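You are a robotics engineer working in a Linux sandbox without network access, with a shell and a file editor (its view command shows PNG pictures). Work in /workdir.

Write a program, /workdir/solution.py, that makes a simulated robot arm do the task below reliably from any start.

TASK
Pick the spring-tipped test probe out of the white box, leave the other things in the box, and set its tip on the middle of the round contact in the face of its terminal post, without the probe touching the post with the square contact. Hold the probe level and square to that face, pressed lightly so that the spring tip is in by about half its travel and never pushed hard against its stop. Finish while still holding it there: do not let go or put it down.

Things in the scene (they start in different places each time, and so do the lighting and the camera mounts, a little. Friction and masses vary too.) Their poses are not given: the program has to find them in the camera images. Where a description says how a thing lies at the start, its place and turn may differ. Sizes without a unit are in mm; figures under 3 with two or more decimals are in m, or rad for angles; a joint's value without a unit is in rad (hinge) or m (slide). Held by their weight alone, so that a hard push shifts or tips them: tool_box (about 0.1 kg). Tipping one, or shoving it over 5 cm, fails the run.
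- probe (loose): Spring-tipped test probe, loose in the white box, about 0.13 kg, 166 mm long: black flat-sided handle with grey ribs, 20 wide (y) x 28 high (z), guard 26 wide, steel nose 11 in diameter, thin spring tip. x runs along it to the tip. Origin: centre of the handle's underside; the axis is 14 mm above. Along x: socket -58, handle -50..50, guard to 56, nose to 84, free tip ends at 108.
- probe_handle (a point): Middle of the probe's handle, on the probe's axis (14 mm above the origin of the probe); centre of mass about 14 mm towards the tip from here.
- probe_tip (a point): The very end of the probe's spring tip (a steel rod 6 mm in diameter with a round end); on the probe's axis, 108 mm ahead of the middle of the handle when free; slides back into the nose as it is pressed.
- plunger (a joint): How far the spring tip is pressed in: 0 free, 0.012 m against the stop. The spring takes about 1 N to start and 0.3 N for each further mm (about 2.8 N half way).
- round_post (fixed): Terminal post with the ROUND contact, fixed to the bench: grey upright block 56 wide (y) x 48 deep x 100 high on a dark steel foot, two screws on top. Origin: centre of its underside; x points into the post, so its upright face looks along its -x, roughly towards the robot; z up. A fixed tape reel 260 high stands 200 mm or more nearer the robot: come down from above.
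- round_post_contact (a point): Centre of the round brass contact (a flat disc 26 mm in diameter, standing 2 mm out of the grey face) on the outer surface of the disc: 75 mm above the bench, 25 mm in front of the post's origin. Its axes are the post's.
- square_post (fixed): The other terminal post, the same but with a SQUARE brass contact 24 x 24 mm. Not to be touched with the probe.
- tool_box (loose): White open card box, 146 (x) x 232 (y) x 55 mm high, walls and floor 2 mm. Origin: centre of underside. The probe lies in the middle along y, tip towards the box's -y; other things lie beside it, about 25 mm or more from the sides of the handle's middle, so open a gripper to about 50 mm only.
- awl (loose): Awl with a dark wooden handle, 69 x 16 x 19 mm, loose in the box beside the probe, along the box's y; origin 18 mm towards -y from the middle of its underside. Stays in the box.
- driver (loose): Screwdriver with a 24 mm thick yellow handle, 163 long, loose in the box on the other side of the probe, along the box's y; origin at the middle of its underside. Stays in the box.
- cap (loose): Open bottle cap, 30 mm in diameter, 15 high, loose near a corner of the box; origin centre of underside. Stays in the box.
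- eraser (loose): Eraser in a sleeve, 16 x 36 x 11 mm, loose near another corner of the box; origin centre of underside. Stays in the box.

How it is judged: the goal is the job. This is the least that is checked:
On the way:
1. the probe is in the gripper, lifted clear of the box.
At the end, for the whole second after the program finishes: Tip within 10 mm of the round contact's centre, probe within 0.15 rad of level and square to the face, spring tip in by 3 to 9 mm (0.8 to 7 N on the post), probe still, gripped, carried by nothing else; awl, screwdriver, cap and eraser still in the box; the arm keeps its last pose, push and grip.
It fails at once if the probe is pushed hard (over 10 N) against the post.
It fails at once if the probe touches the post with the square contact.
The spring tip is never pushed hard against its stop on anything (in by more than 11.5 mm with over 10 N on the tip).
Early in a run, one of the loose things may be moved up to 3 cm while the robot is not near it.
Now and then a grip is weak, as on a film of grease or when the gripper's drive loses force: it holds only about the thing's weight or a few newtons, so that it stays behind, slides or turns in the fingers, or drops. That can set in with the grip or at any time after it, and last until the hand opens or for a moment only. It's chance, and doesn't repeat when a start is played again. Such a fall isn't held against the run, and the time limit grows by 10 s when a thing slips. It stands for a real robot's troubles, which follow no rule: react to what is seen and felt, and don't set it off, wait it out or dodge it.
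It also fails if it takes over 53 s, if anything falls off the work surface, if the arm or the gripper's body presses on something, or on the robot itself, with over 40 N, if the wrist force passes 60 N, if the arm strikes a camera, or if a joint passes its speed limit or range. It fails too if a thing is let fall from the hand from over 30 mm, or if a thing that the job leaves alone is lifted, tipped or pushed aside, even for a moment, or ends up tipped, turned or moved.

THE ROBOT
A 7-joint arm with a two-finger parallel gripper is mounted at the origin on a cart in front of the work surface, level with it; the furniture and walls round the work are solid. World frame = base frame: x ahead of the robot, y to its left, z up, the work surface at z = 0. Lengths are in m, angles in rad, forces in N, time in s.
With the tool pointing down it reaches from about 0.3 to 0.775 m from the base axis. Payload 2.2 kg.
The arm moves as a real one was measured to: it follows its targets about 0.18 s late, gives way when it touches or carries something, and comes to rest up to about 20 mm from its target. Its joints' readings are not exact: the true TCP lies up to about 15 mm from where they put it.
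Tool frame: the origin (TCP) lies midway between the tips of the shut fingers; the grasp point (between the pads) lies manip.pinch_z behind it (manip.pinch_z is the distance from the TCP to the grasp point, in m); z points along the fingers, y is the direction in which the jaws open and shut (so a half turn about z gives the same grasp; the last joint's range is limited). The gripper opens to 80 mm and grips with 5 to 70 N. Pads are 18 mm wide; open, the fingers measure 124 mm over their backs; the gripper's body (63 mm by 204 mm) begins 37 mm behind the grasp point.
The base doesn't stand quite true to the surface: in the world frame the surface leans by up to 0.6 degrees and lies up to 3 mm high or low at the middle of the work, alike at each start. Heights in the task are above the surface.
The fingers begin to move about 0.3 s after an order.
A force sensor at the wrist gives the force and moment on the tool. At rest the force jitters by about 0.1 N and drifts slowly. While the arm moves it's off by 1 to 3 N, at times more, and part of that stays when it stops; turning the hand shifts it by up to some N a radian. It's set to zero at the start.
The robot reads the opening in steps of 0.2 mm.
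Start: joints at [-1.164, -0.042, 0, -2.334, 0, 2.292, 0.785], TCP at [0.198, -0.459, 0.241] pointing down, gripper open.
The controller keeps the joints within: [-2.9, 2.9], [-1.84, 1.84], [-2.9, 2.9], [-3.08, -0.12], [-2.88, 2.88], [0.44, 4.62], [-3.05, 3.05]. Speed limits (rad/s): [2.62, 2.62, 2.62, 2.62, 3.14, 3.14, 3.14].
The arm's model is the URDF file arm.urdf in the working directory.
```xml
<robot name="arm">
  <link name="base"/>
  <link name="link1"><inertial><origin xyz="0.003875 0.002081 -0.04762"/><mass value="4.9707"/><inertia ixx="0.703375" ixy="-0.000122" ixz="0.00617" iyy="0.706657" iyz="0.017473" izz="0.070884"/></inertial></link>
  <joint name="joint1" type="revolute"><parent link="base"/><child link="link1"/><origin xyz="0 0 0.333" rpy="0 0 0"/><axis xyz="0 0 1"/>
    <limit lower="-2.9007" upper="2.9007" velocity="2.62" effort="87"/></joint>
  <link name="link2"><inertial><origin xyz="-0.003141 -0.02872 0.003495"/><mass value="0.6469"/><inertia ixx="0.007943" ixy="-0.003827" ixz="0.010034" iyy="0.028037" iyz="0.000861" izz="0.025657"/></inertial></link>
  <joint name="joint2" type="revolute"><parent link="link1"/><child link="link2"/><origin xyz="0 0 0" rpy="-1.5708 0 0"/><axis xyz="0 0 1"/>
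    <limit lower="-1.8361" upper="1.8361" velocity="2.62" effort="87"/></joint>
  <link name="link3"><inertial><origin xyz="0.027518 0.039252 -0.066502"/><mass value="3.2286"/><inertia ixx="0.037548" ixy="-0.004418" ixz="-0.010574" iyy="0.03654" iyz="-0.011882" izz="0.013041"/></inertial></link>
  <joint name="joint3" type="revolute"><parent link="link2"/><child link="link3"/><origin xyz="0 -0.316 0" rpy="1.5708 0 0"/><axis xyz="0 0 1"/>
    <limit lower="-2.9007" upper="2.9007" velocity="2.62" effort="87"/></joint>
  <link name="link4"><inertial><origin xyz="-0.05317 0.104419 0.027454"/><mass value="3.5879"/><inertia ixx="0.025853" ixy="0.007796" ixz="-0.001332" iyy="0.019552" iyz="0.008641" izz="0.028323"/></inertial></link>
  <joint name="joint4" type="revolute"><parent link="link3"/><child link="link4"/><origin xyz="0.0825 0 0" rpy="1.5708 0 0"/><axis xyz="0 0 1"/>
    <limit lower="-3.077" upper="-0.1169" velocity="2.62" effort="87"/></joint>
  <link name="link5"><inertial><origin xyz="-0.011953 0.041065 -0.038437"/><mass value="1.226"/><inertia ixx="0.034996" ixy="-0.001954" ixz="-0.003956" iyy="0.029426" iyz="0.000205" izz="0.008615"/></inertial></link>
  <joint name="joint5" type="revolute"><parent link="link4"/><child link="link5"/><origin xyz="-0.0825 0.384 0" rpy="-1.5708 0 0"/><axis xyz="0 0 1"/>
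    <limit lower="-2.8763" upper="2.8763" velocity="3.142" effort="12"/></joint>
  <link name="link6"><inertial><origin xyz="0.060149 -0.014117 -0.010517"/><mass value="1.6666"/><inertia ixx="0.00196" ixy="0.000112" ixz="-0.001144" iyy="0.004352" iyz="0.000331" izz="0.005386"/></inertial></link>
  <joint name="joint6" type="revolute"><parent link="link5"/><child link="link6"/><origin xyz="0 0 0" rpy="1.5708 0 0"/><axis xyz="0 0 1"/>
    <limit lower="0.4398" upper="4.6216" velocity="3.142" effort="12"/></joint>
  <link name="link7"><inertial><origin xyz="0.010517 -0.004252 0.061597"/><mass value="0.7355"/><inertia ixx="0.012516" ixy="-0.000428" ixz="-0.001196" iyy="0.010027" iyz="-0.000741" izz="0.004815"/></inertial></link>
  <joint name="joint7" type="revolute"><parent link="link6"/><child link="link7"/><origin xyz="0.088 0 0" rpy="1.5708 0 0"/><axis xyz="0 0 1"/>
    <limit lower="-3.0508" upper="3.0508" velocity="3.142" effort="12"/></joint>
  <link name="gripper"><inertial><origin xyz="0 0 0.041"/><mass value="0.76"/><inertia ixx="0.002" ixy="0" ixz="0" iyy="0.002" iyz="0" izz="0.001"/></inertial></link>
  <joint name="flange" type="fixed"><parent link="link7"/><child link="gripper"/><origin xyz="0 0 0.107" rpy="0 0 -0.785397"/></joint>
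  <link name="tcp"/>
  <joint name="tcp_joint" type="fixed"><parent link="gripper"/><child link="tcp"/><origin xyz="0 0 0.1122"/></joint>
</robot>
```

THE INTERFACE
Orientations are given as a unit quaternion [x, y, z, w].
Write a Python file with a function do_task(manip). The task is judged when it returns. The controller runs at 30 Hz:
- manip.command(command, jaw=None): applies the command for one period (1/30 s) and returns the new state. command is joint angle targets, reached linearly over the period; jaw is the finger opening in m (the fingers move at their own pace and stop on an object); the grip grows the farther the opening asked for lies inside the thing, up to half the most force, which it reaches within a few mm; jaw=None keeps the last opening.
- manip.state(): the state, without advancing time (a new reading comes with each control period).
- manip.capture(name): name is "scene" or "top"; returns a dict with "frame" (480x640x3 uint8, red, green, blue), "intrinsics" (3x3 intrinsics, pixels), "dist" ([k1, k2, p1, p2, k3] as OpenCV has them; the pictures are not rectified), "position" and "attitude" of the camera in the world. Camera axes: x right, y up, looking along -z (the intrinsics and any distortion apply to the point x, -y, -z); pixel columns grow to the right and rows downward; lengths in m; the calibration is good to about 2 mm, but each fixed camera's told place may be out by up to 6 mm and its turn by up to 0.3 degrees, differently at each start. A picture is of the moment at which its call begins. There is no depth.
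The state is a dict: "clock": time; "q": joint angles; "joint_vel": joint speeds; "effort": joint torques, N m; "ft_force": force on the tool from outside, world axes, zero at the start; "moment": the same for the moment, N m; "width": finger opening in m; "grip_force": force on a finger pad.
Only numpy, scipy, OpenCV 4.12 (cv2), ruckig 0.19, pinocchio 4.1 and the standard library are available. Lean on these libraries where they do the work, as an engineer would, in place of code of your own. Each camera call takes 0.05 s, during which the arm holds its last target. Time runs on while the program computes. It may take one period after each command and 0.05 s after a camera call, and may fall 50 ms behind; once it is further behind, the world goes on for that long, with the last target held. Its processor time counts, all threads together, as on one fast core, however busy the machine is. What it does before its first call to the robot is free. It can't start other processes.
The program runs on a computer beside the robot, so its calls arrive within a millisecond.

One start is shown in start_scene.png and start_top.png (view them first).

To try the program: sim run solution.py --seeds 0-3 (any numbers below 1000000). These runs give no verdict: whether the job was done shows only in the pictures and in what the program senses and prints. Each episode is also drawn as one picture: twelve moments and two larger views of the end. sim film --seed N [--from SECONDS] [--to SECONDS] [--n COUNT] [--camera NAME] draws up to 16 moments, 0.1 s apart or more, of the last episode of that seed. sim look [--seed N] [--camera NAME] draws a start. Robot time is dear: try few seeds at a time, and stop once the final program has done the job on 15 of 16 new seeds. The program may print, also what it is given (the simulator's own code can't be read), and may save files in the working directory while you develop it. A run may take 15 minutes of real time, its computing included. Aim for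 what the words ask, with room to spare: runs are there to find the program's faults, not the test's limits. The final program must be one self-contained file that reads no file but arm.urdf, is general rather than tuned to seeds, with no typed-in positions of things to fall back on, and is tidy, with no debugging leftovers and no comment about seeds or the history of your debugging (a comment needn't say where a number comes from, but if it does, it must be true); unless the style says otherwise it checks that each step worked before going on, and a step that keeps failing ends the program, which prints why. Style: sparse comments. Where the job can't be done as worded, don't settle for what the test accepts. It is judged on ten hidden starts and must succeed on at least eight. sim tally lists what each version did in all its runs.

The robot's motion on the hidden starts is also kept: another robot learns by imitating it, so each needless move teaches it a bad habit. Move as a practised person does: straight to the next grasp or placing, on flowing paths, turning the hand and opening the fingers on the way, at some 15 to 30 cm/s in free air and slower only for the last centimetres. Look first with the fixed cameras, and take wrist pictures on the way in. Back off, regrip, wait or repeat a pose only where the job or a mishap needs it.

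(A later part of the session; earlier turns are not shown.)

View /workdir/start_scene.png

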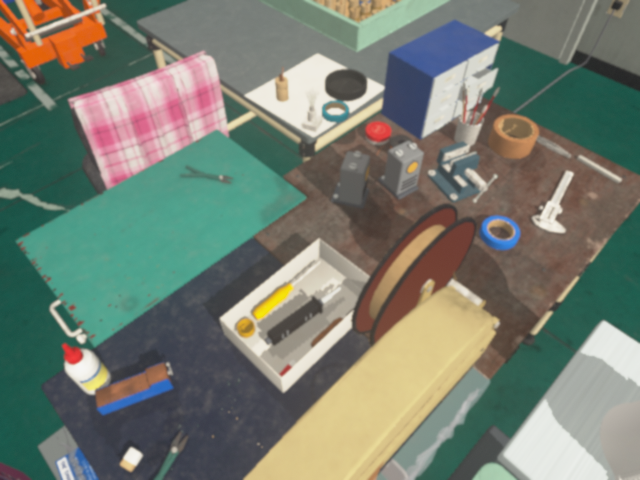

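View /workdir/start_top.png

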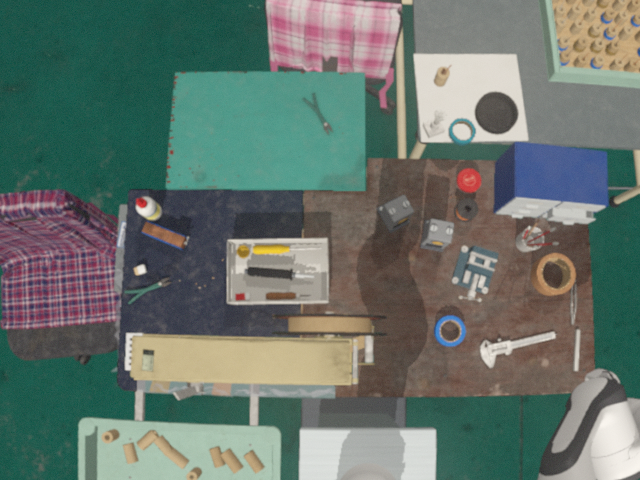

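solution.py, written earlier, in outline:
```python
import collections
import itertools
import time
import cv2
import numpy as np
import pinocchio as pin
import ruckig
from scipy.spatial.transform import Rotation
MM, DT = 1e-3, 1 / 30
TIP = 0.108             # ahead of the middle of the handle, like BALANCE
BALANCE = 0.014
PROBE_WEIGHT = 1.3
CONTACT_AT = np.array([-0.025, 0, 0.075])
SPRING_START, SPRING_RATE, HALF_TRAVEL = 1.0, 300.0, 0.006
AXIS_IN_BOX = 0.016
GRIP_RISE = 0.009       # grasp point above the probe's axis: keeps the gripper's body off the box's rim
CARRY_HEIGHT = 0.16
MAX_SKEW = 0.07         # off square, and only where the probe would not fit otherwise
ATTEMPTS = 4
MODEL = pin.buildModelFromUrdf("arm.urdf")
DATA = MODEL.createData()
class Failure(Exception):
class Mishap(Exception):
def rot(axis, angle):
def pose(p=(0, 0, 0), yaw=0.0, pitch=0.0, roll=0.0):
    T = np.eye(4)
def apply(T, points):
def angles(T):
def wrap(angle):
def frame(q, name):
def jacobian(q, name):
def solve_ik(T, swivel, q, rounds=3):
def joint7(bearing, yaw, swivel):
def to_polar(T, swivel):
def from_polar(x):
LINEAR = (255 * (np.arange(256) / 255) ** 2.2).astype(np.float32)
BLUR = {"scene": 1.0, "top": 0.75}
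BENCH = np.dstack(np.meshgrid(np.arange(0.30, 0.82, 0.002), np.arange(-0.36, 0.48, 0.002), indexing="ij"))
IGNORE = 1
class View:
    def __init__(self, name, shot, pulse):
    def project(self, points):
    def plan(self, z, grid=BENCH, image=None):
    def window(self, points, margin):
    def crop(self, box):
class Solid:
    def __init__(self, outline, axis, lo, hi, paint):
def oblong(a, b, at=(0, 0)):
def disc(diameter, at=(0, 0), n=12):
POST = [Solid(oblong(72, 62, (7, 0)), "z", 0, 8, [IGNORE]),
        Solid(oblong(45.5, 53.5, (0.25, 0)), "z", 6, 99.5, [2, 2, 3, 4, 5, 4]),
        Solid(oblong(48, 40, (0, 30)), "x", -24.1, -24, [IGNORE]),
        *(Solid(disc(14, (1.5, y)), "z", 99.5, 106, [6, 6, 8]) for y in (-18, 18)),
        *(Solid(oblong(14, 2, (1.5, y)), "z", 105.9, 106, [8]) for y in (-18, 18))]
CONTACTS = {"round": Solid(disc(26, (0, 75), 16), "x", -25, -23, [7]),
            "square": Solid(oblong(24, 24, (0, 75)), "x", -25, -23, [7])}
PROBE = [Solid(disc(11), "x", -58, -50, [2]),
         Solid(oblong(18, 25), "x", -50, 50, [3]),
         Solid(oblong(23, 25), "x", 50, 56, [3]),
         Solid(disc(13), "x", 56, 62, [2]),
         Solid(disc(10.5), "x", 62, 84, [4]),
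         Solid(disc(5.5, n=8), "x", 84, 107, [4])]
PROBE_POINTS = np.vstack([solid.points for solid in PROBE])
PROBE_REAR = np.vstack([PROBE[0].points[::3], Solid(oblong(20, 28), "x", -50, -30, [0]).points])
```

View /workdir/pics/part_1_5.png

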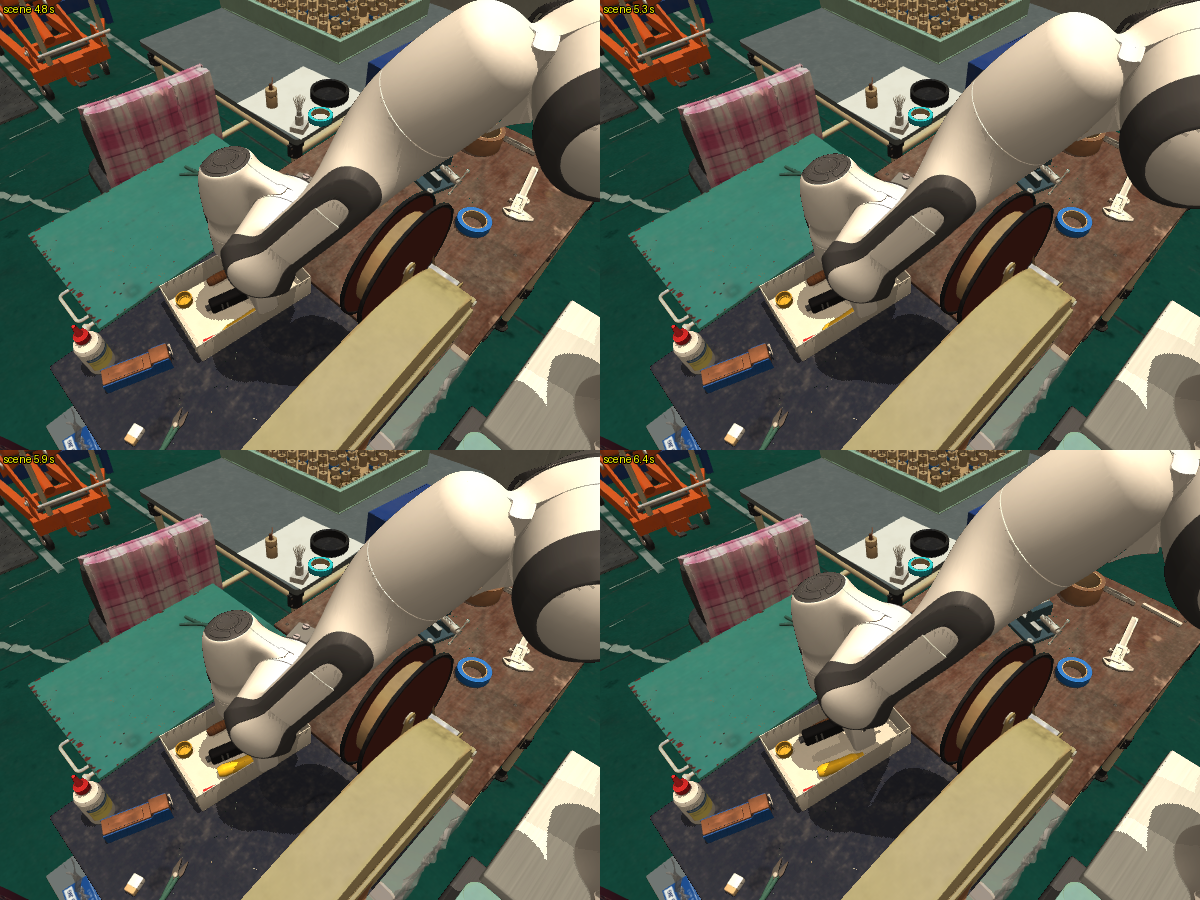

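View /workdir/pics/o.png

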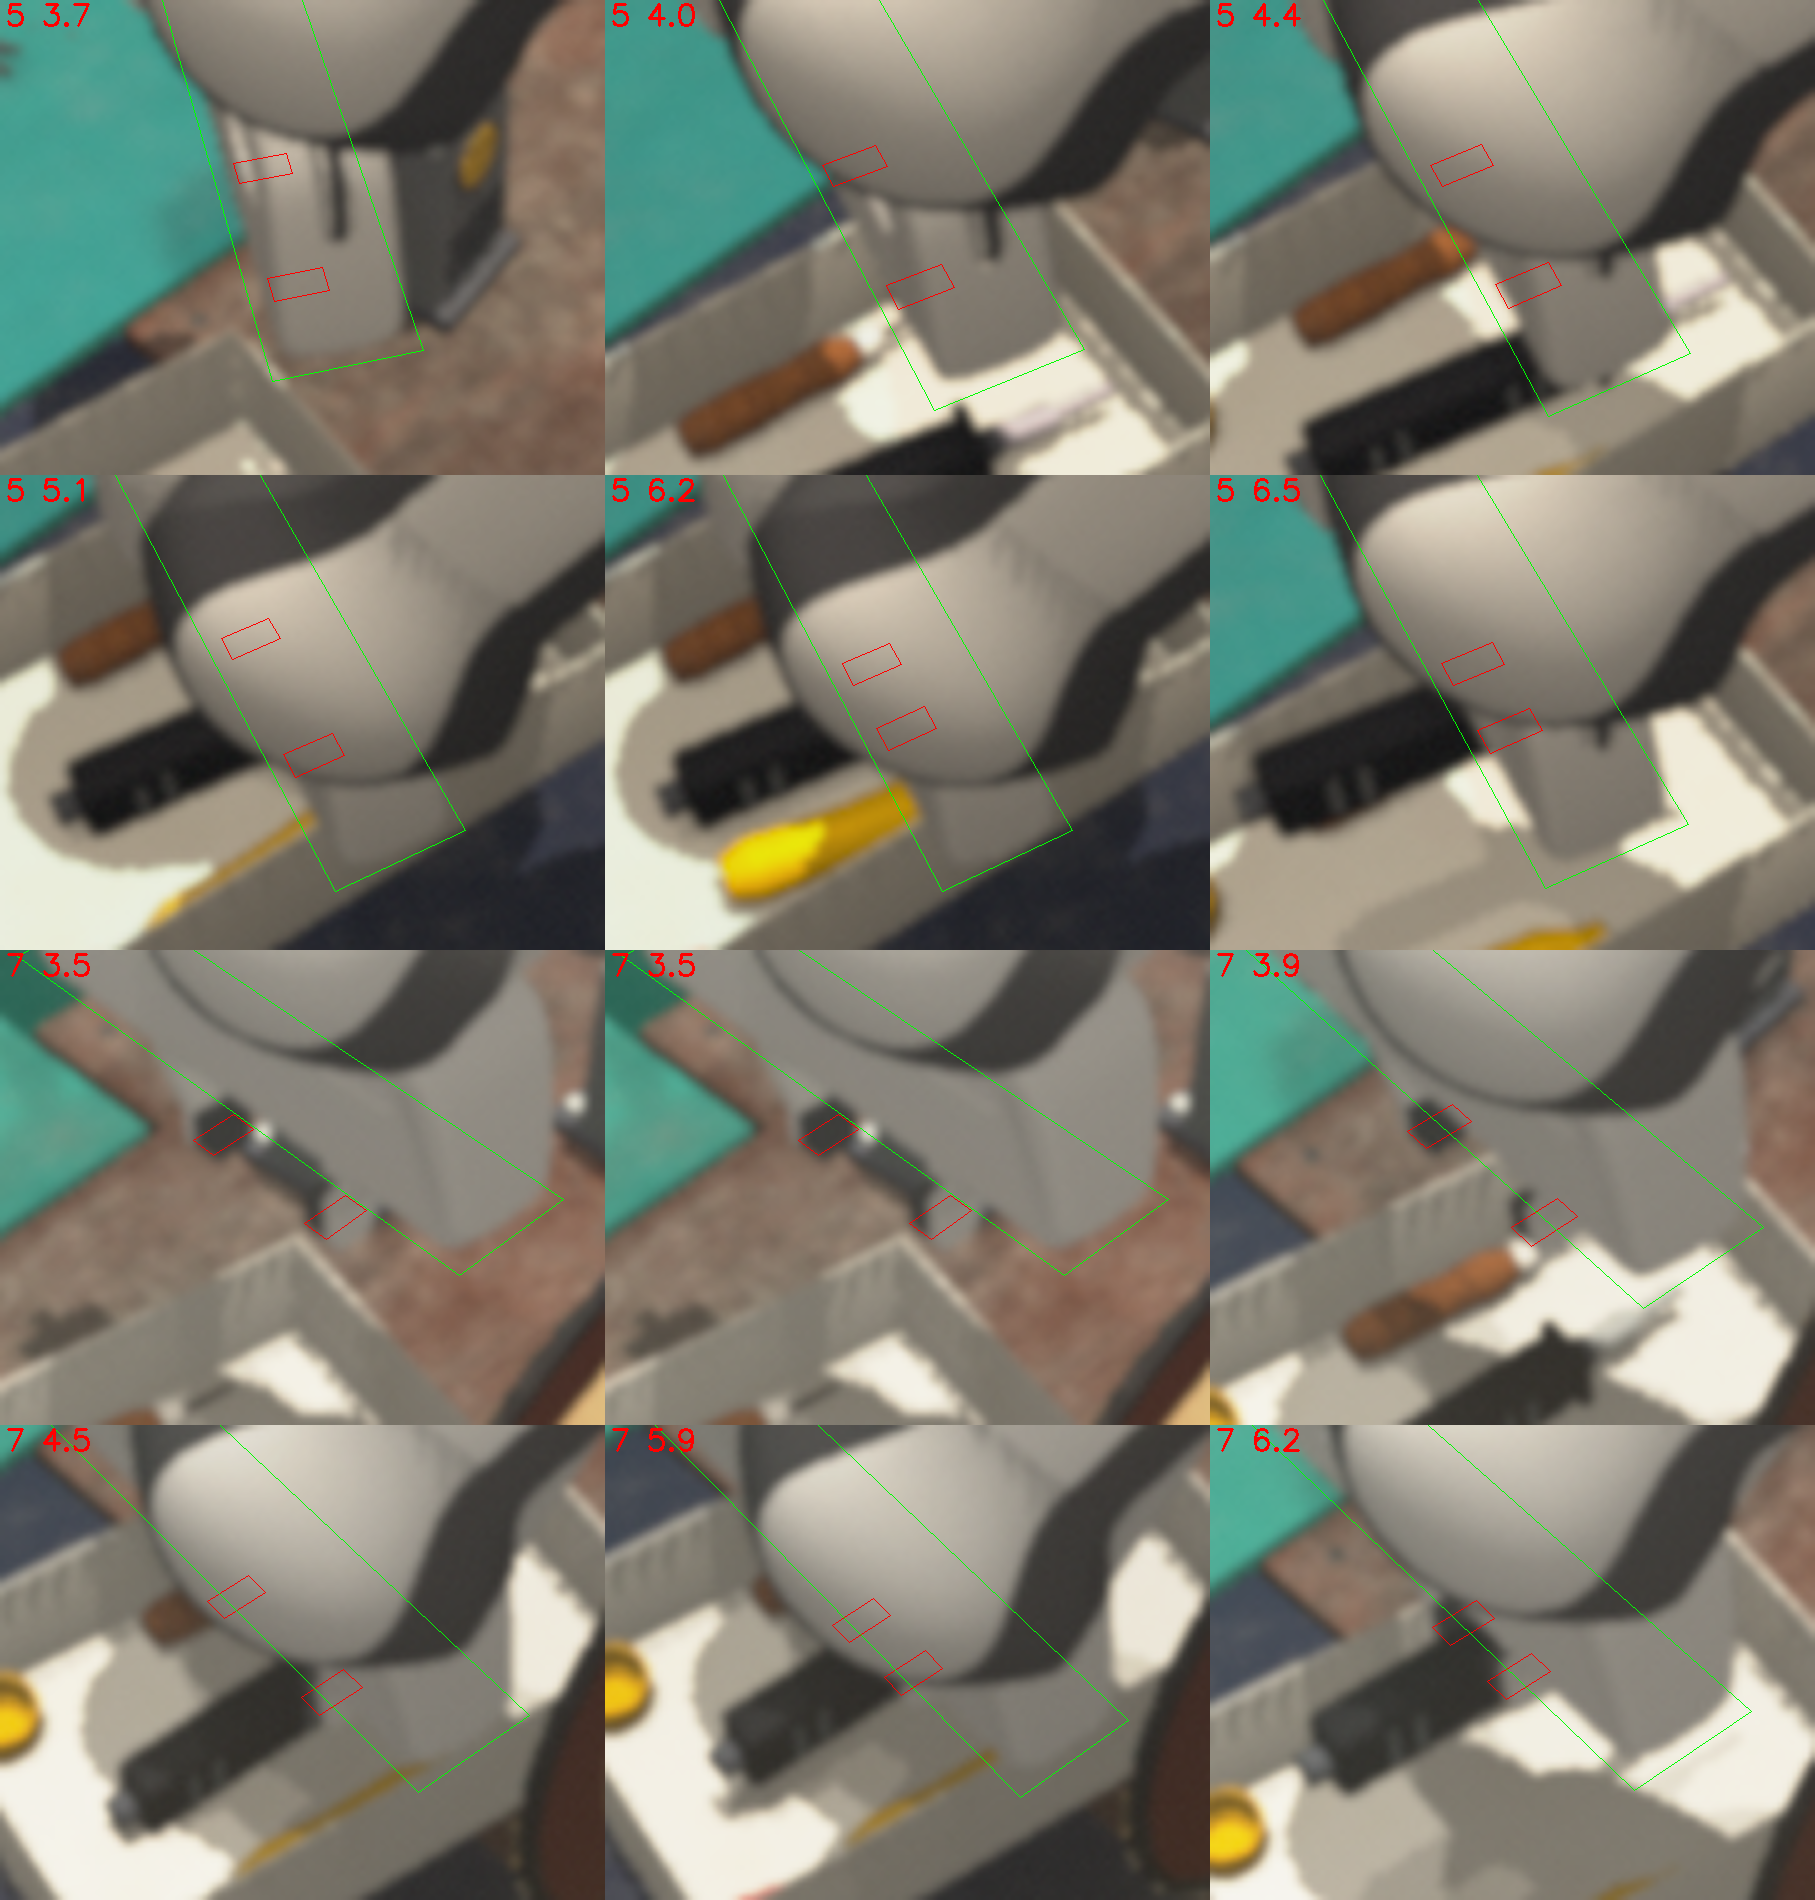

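```bash
cd /workdir; cat > dev/batch.py <<'E'
import sys;sys.path.insert(0,'.');sys.path.insert(0,'dev')
import solution as S,pickle,numpy as np
from scipy.optimize import least_squares
from scipy.sparse import lil_matrix
from multiprocessing import Pool
np.set_printoptions(suppress=True,linewidth=200,precision=2)
def prep(name):
    R=pickle.load(open('log/r%s.pkl'%name,'rb'));log=R['log'];T=np.array([l[2]['clock'] for l in log]);Q=np.array([l[2]['q'] for l in log])
    class F:
        pinch_z=.0088
        def state(s): return log[0][2]
    j=S.Job(F());it=iter(R['shots']);j.arm.capture=lambda n:(S.View(n,next(it)[2],lambda:0),0);obs=[]
    add=j.survey.add_point
    def ap(n,sg,*a,**k):
        for v,p in sg.items(): obs.append((n,v,v.project(p),None,None))
        return add(n,sg,*a,**k)
    j.survey.add_point=ap;j.find_things();x0={n:j.survey.get(n).copy() for n in('round','square','probe')}
    g=[l[2] for l in log if l[2]['grip_force']>25 and l[2]['width']>.015];gq=g[1]['q'] if g and name!='c10' else None;tg=g[1]['clock'] if gq is not None else 99
    flip=0
    for (n,st,c),ev in list(zip(R['shots'],R['ev']))[2:]:
        v=S.View(n,c,lambda:0);sv=S.Survey();sv.x=ev['x'];k=np.searchsorted(T,st['clock']-1e-6);vel=(Q[min(k+1,len(T)-1)]-Q[k-1])/(T[min(k+1,len(T)-1)]-T[k-1]);vel=st['joint_vel']
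        uv=S.find_cap(v,sv.as_seen(v,S.frame(st['q']+(ev['x'][:7] if name!='c10' else 0),'link6')@S.CAP) if name!='c10' else S.frame(st['q'],'link6')@S.CAP,14)
        if uv is not None: obs.append(('cap',v,uv,st['q'],vel))
        if n=='scene' and 'held' in ev:
            flip=np.pi*(ev['held'][0,0]<0);j.survey.x=ev['x'];j.survey.slots=R['slots'];Tp=sv.as_seen(v,j.arm.hand(st['q'])@ev['held']);hid=j.hidden(v,st);ol=S.apply(Tp,S.PROBE_REAR);u,w=v.project(ol).astype(int).T
            if Tp[2,3]>.03 and hid[w,u].mean()<=.15:
                px=v.R[:,:2]*np.linalg.norm(v.p-Tp[:3,3])/v.K[0,0]
                sh,_=S.fit(v,v.window(ol,12),lambda x:S.probe_parts(v,S.pose(px@x)@Tp),np.zeros(2),[.6,.6],hid);obs.append(('rear',v,v.project(S.apply(Tp,(-.04,0,0)))+sh,st['q'],vel))
    touch=[]
    if gq is not None:
        M=np.array([l[2]['moment'] for l in log]);ev=R['ev'][-1];P=np.array([S.apply(np.linalg.inv(ev['round']),S.apply(S.frame(l[2]['q']+ev['x'][:7],'tcp')@ev['tool']@ev['held'],(.108,0,0))) for l in log]);V=np.gradient(P,T,axis=0)
        for kind,sel,thr in((0,(abs(P[:,2]-.075)<.004)&(abs(P[:,0]+.024)<.007)&(V[:,0]>.005),.085),(2,(abs(P[:,1])<.004)&(P[:,0]>-.014)&(P[:,2]<.109)&(V[:,2]<-.002),.06),(1,(P[:,0]>-.014)&(P[:,2]<.089)&(abs(P[:,1])<.037)&(V[:,1]*P[:,1]<0),.06)):
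            for k in np.flatnonzero(sel):
                if T[k]>tg and np.linalg.norm(M[k+1]-M[k-6:k-1].mean(0))>thr: touch.append((kind,Q[k],np.sign(P[k,1])));break
    for o in obs:o[1].pulse=None;o[1].image=None
    return dict(name=name,obs=[o for o in obs if o[0]!='reel'],x0=x0,turns=j.turns,gq=gq,flip=flip,touch=touch,tool=j.arm.tool)
names=sys.argv[1:];D=Pool(4).map(prep,names)
sig=np.r_[[.005]*7,[.003]*12,[.02,.02,.0015]*3,.0007,.0007,.01];N=len(sig)
gs=np.r_[.003,.003,.003,.02,[.4]*8,.4,.4,.002];G=len(gs)
def run_res(d,x,g,detail=False):
    r=[];pt={n:d['x0'][n]*[1,1,0]+[0,0,z]+x[19+3*i:22+3*i]+[0,0,g[14]] for i,(n,z) in enumerate((('round',.09),('square',.09),('probe',.016)))}
    hand=lambda q:S.frame(q+x[:7],'tcp')@d['tool']
    if d['gq'] is not None:
        f=S.pose(yaw=d['flip']);T=np.linalg.inv(hand(d['gq'])@f)@S.pose(pt['probe'])@d['turns']['probe'];held=f@S.pose((T[0,3]+x[28],0,T[2,3]+x[29]),pitch=x[30]-np.arcsin(T[2,0]))
    for n,v,uv,q,vel in d['obs']:
        b=0;top=v.name=='top'
        if n=='cap': p=S.apply(S.frame(q+x[:7]-g[3]*vel,'link6'),S.CAP[:3,3]+g[:3]);s=.35+.3*np.linalg.norm(vel)
        elif n=='rear': p=S.apply(hand(q-g[3]*vel)@held,(-.04,0,0));s=.6+.3*np.linalg.norm(vel);b=g[12:14]
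        else: p=pt[n];s=.25;k=4+4*(n=='probe')+2*top;b=g[k:k+2]
        c=x[13:19] if top else x[7:13];e=uv-b-v.project(p+c[:3]+np.cross(c[3:],p-v.p));r+=list(e/s)
    tt=[]
    for kind,q,side in d['touch']:
        p=S.apply(np.linalg.inv(S.pose(pt['round'])@d['turns']['round']@S.pose((0,0,-.09))),S.apply(hand(q)@held,(.108 if kind==0 else .1,0,0)))
        tt.append((p[kind]-[-.025,side*.031,.103][kind])*1e3)
    if detail: return np.array(tt),np.std(r)
    return np.r_[r,np.array(tt)/.6*USE,x/sig]
def solve(use,glob):
    global USE;USE=use
    f=lambda z:np.concatenate([run_res(d,z[G+N*i:G+N*i+N]*sig,z[:G]*gs*glob) for i,d in enumerate(D)]+[z[:G]])
    z=np.zeros(G+N*len(D));n=[len(run_res(d,0*sig,0*gs)) for d in D];sp=lil_matrix((sum(n)+G,len(z)));sp[:,:G]=1;a=0
    for i,k in enumerate(n): sp[a:a+k,G+N*i:G+N*i+N]=1;a+=k
    from scipy.optimize._numdiff import approx_derivative
    for it in range(4):
        r=f(z);J=approx_derivative(f,z,method='2-point',abs_step=1e-3,sparsity=sp.tocsr()).toarray();w=1/(1+(r/2.5)**2);H=J.T@(J*w[:,None]);z-=np.linalg.solve(H,J.T@(w*r))
    g=z[:G]*gs*glob;print('cap',g[:3]*1e3,'lag ms',g[3]*1e3,'post s/t',g[4:8],'probe s/t',g[8:12],'rear',g[12:14],'table',g[14]*1e3,'\n sd',np.sqrt(np.diag(np.linalg.inv(H)))[:4]*gs[:4]*1e3)
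    for i,d in enumerate(D):x=z[G+N*i:G+N*i+N]*sig;print(d['name'],[k for k,_,_ in d['touch']],*run_res(d,x,g,True),x[:7]*1e3,x[28:]*1e3)
solve(0,0*gs);solve(0,gs>0);solve(1,gs>0);solve(1,np.r_[1,1,1,1,np.zeros(10),1])
E
time python3 dev/batch.py c10 2 3 5 7 8 9
```

```text
cap [0. 0. 0.] lag ms 0.0 post s/t [0. 0. 0. 0.] probe s/t [0. 0. 0. 0.] rear [0. 0.] table 0.0 
 sd [ 3.  3.  3. 20.]
c10 [] [] 0.5500875595809074 [-0.51  2.9   3.71 -5.08  6.46 -4.42  0.  ] [0. 0. 0.]
2 [0, 1] [ 4.99 -2.13] 0.5323168037014565 [ 3.59  0.79  3.1  -7.42  2.64 -1.73  0.41] [-0.87 -0.36 -2.79]
3 [0] [2.43] 0.2644362455152657 [ 2.44  3.09  3.69 -5.71  2.92 -3.22 -0.37] [-0.07 -0.41 -3.2 ]
5 [0, 1] [ 2.68 -1.9 ] 0.31349451985757076 [-1.59  3.44  4.67 -5.97  2.24 -1.37  0.03] [-0.69 -0.36 -2.83]
7 [0, 1] [ 1.28 -1.97] 0.29529138504027236 [ 0.83  0.19  3.42 -7.97  1.38 -1.43 -0.36] [-0.35 -0.36 -2.84]
8 [0, 1] [ 2.1  -2.75] 0.5045763012804625 [-0.25  2.56  4.75 -4.18  7.66 -3.28 -0.54] [-0.01 -0.57 -4.35]
9 [0, 1] [ 0.24 -2.18] 0.6084802358783254 [ 1.48  0.22  3.39 -6.48  5.87 -1.23  2.42] [-0.17 -0.63 -4.45]
cap [ 0.08 -1.32  0.81] lag ms 1.8077753817962372 post s/t [-0.14 -0.07  0.07  0.17] probe s/t [ 0.15 -0.21 -0.    0.35] rear [-0.03  0.4 ] table -2.6800568612197697 
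 sd [0.46 0.64 0.51 0.51]
c10 [] [] 0.5020493146882689 [-0.66  2.77  4.52 -5.7   2.36 -0.13  0.  ] [0. 0. 0.]
2 [0, 1] [ 4.71 -1.57] 0.4939987557222647 [ 3.67  3.08  2.74 -5.37 -0.35 -0.77  0.23] [-0.51 -0.05 -0.42]
3 [0] [2.6] 0.30399041691421547 [ 3.49  4.05  2.4  -5.66  0.12 -1.94 -0.48] [0.2  0.04 0.32]
5 [0, 1] [ 2.74 -1.56] 0.308711406102083 [-0.22  4.26  3.05 -6.41 -0.64  0.06  0.11] [-0.37 -0.01 -0.11]
7 [0, 1] [ 1.88 -1.21] 0.31473988431377187 [ 1.53  1.14  2.94 -7.61 -0.65 -0.08 -0.21] [-0.08 -0.   -0.03]
8 [0, 1] [ 2.16 -2.49] 0.314289330120714 [ 0.39  4.61  3.65 -2.5   3.8  -1.9  -0.68] [ 0.27 -0.14 -1.15]
9 [0, 1] [ 0.31 -1.76] 0.466830086305631 [ 1.78  2.01  2.8  -5.26  2.29 -0.79  2.18] [ 0.01 -0.2  -1.61]
cap [ 0.27 -1.26  1.  ] lag ms 1.841975834161336 post s/t [-0.08  0.2  -0.34  0.58] probe s/t [ 0.25 -0.29  0.06  0.33] rear [-0.14  0.06] table -3.865204649060085 
 sd [0.45 0.64 0.47 0.51]
c10 [] [] 0.5074936047359194 [-0.51  3.27  4.44 -5.68  1.59  0.26  0.  ] [0. 0. 0.]
2 [0, 1] [ 0.49 -0.14] 0.5657886385679748 [ 2.54  3.65  3.97 -5.2   1.29 -3.48  0.25] [-0.62  0.13  1.17]
3 [0] [0.12] 0.3113050682353575 [ 3.61  4.72  1.91 -5.81  0.06 -2.63 -0.32] [0.16 0.09 0.74]
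5 [0, 1] [ 0.17 -0.02] 0.3050486954001881 [-0.13  4.98  2.54 -6.36 -0.93 -1.12  0.48] [-0.38  0.05  0.47]
7 [0, 1] [0.02 0.04] 0.3190223058231462 [ 1.65  1.81  2.67 -7.72 -1.12 -0.24  0.05] [-0.08  0.01  0.08]
8 [0, 1] [ 0.06 -0.18] 0.2988081411708529 [ 0.44  4.86  3.84 -3.04  4.22 -2.87 -1.53] [ 0.14 -0.07 -0.58]
9 [0, 1] [-0.31 -0.03] 0.48406639638189136 [ 1.76  2.33  3.21 -6.01  2.2  -0.42  1.95] [-0.02 -0.21 -1.66]
cap [ 0.5  -1.26  1.33] lag ms 1.9642553173816828 post s/t [0. 0. 0. 0.] probe s/t [0. 0. 0. 0.] rear [0. 0.] table -4.437895560868508 
 sd [0.43 0.64 0.39 0.5 ]
c10 [] [] 0.5479856105639147 [-0.26  4.29  4.34 -5.78  0.26  0.94  0.  ] [0. 0. 0.]
2 [0, 1] [ 0.72 -0.23] 0.5469467953672467 [ 2.37  4.76  4.41 -5.19  2.26 -3.93  0.09] [-1.06  0.12  1.11]
3 [0] [0.23] 0.32582445091248635 [ 4.2   5.97  1.04 -5.78  0.75 -3.1   0.24] [-0.18 -0.02 -0.07]
5 [0, 1] [ 0.23 -0.18] 0.3395365526447152 [-0.1   6.    2.9  -6.15  0.25 -2.17  0.31] [-0.71  0.07  0.6 ]
7 [0, 1] [ 0.1  -0.11] 0.35385764933128927 [ 1.87  2.5   2.73 -8.08 -0.34 -1.08 -0.32] [-0.43 -0.01 -0.11]
8 [0, 1] [ 0.18 -0.28] 0.32289611741852625 [ 0.83  5.69  3.55 -3.2   5.12 -3.61 -1.47] [-0.23 -0.17 -1.31]
9 [0, 1] [-0.19 -0.16] 0.46961916420015803 [ 2.08  3.18  2.61 -6.2   3.02 -0.82  1.84] [-0.28 -0.3  -2.08]

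real	0m8.015s
user	0m15.754s
sys	0m0.319s
```

```bash
cd /workdir; python3 - <<'E'
s=open('dev/batch.py').read()
s=s.replace("def solve(use,glob):","def solve(use,glob,g0=0):").replace("z[:G]*gs*glob","z[:G]*gs*glob+g0")
s=s[:s.index('solve(0,0*gs)')]+'''
mk=lambda cap,tb,pb=(0,0):np.r_[np.array(cap)*1e-3,.002,0,0,pb,np.zeros(6),tb]
solve(0,0*gs,mk((.5,-1.3,1.3),-.0035));solve(0,0*gs,mk((1.,-1.3,1.8),-.003));solve(0,0*gs,mk((.5,-1.3,1.3),-.0035,(-.3,.4)))
'''
open('dev/batch2.py','w').write(s)
E
python3 dev/batch2.py 2 3 5 7 8 9 | cut -c1-60
```

```text
cap [ 0.5 -1.3  1.3] lag ms 2.0 post s/t [0. 0. 0. 0.] probe
 sd [ 3.  3.  3. 20.]
2 [0, 1] [ 3.75 -1.16] 0.43591874033250866 [ 4.02  3.88  2.8
3 [0] [1.52] 0.3161953768654604 [ 3.94  4.86  2.22 -6.01  0.
5 [0, 1] [ 1.94 -0.78] 0.3420261450997911 [ 0.06  5.21  3.35
7 [0, 1] [ 1.19 -0.49] 0.35161558215205285 [ 2.03  1.7   3.0
8 [0, 1] [ 1.23 -1.68] 0.34056112973768693 [ 0.96  5.13  3.3
9 [0, 1] [-0.31 -0.89] 0.4704226788134108 [ 2.31  2.45  2.21
cap [ 1.  -1.3  1.8] lag ms 2.0 post s/t [0. 0. 0. 0.] probe
 sd [ 3.  3.  3. 20.]
2 [0, 1] [ 3.63 -0.8 ] 0.4436606691404284 [ 4.42  3.64  2.88
3 [0] [1.49] 0.31788739288308077 [ 4.03  4.65  2.62 -6.23 -0
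5 [0, 1] [ 2.05 -0.4 ] 0.35266428219564644 [ 0.3   5.29  3.7
7 [0, 1] [ 1.41 -0.07] 0.35838439928447996 [ 2.41  1.51  3.5
8 [0, 1] [ 1.28 -1.4 ] 0.33682070023606153 [ 1.48  4.67  3.3
9 [0, 1] [-0.21 -0.57] 0.48123480501172594 [ 2.75  2.01  2.2
cap [ 0.5 -1.3  1.3] lag ms 2.0 post s/t [ 0.   0.  -0.3  0.
 sd [ 3.  3.  3. 20.]
2 [0, 1] [ 2.96 -0.62] 0.4382417466410279 [ 4.    3.22  2.95
3 [0] [0.81] 0.3245600116477122 [ 3.73  4.38  2.44 -5.87  0.
5 [0, 1] [1.44 0.09] 0.3508796417527707 [ 0.06  4.9   3.29 -
7 [0, 1] [0.6  0.35] 0.35060326046859447 [ 2.1   1.24  2.96 
8 [0, 1] [ 0.6  -0.81] 0.35131265667623107 [ 0.87  4.45  3.4
9 [0, 1] [-0.65 -0.05] 0.49057203009380757 [ 2.24  1.84  2.3
```

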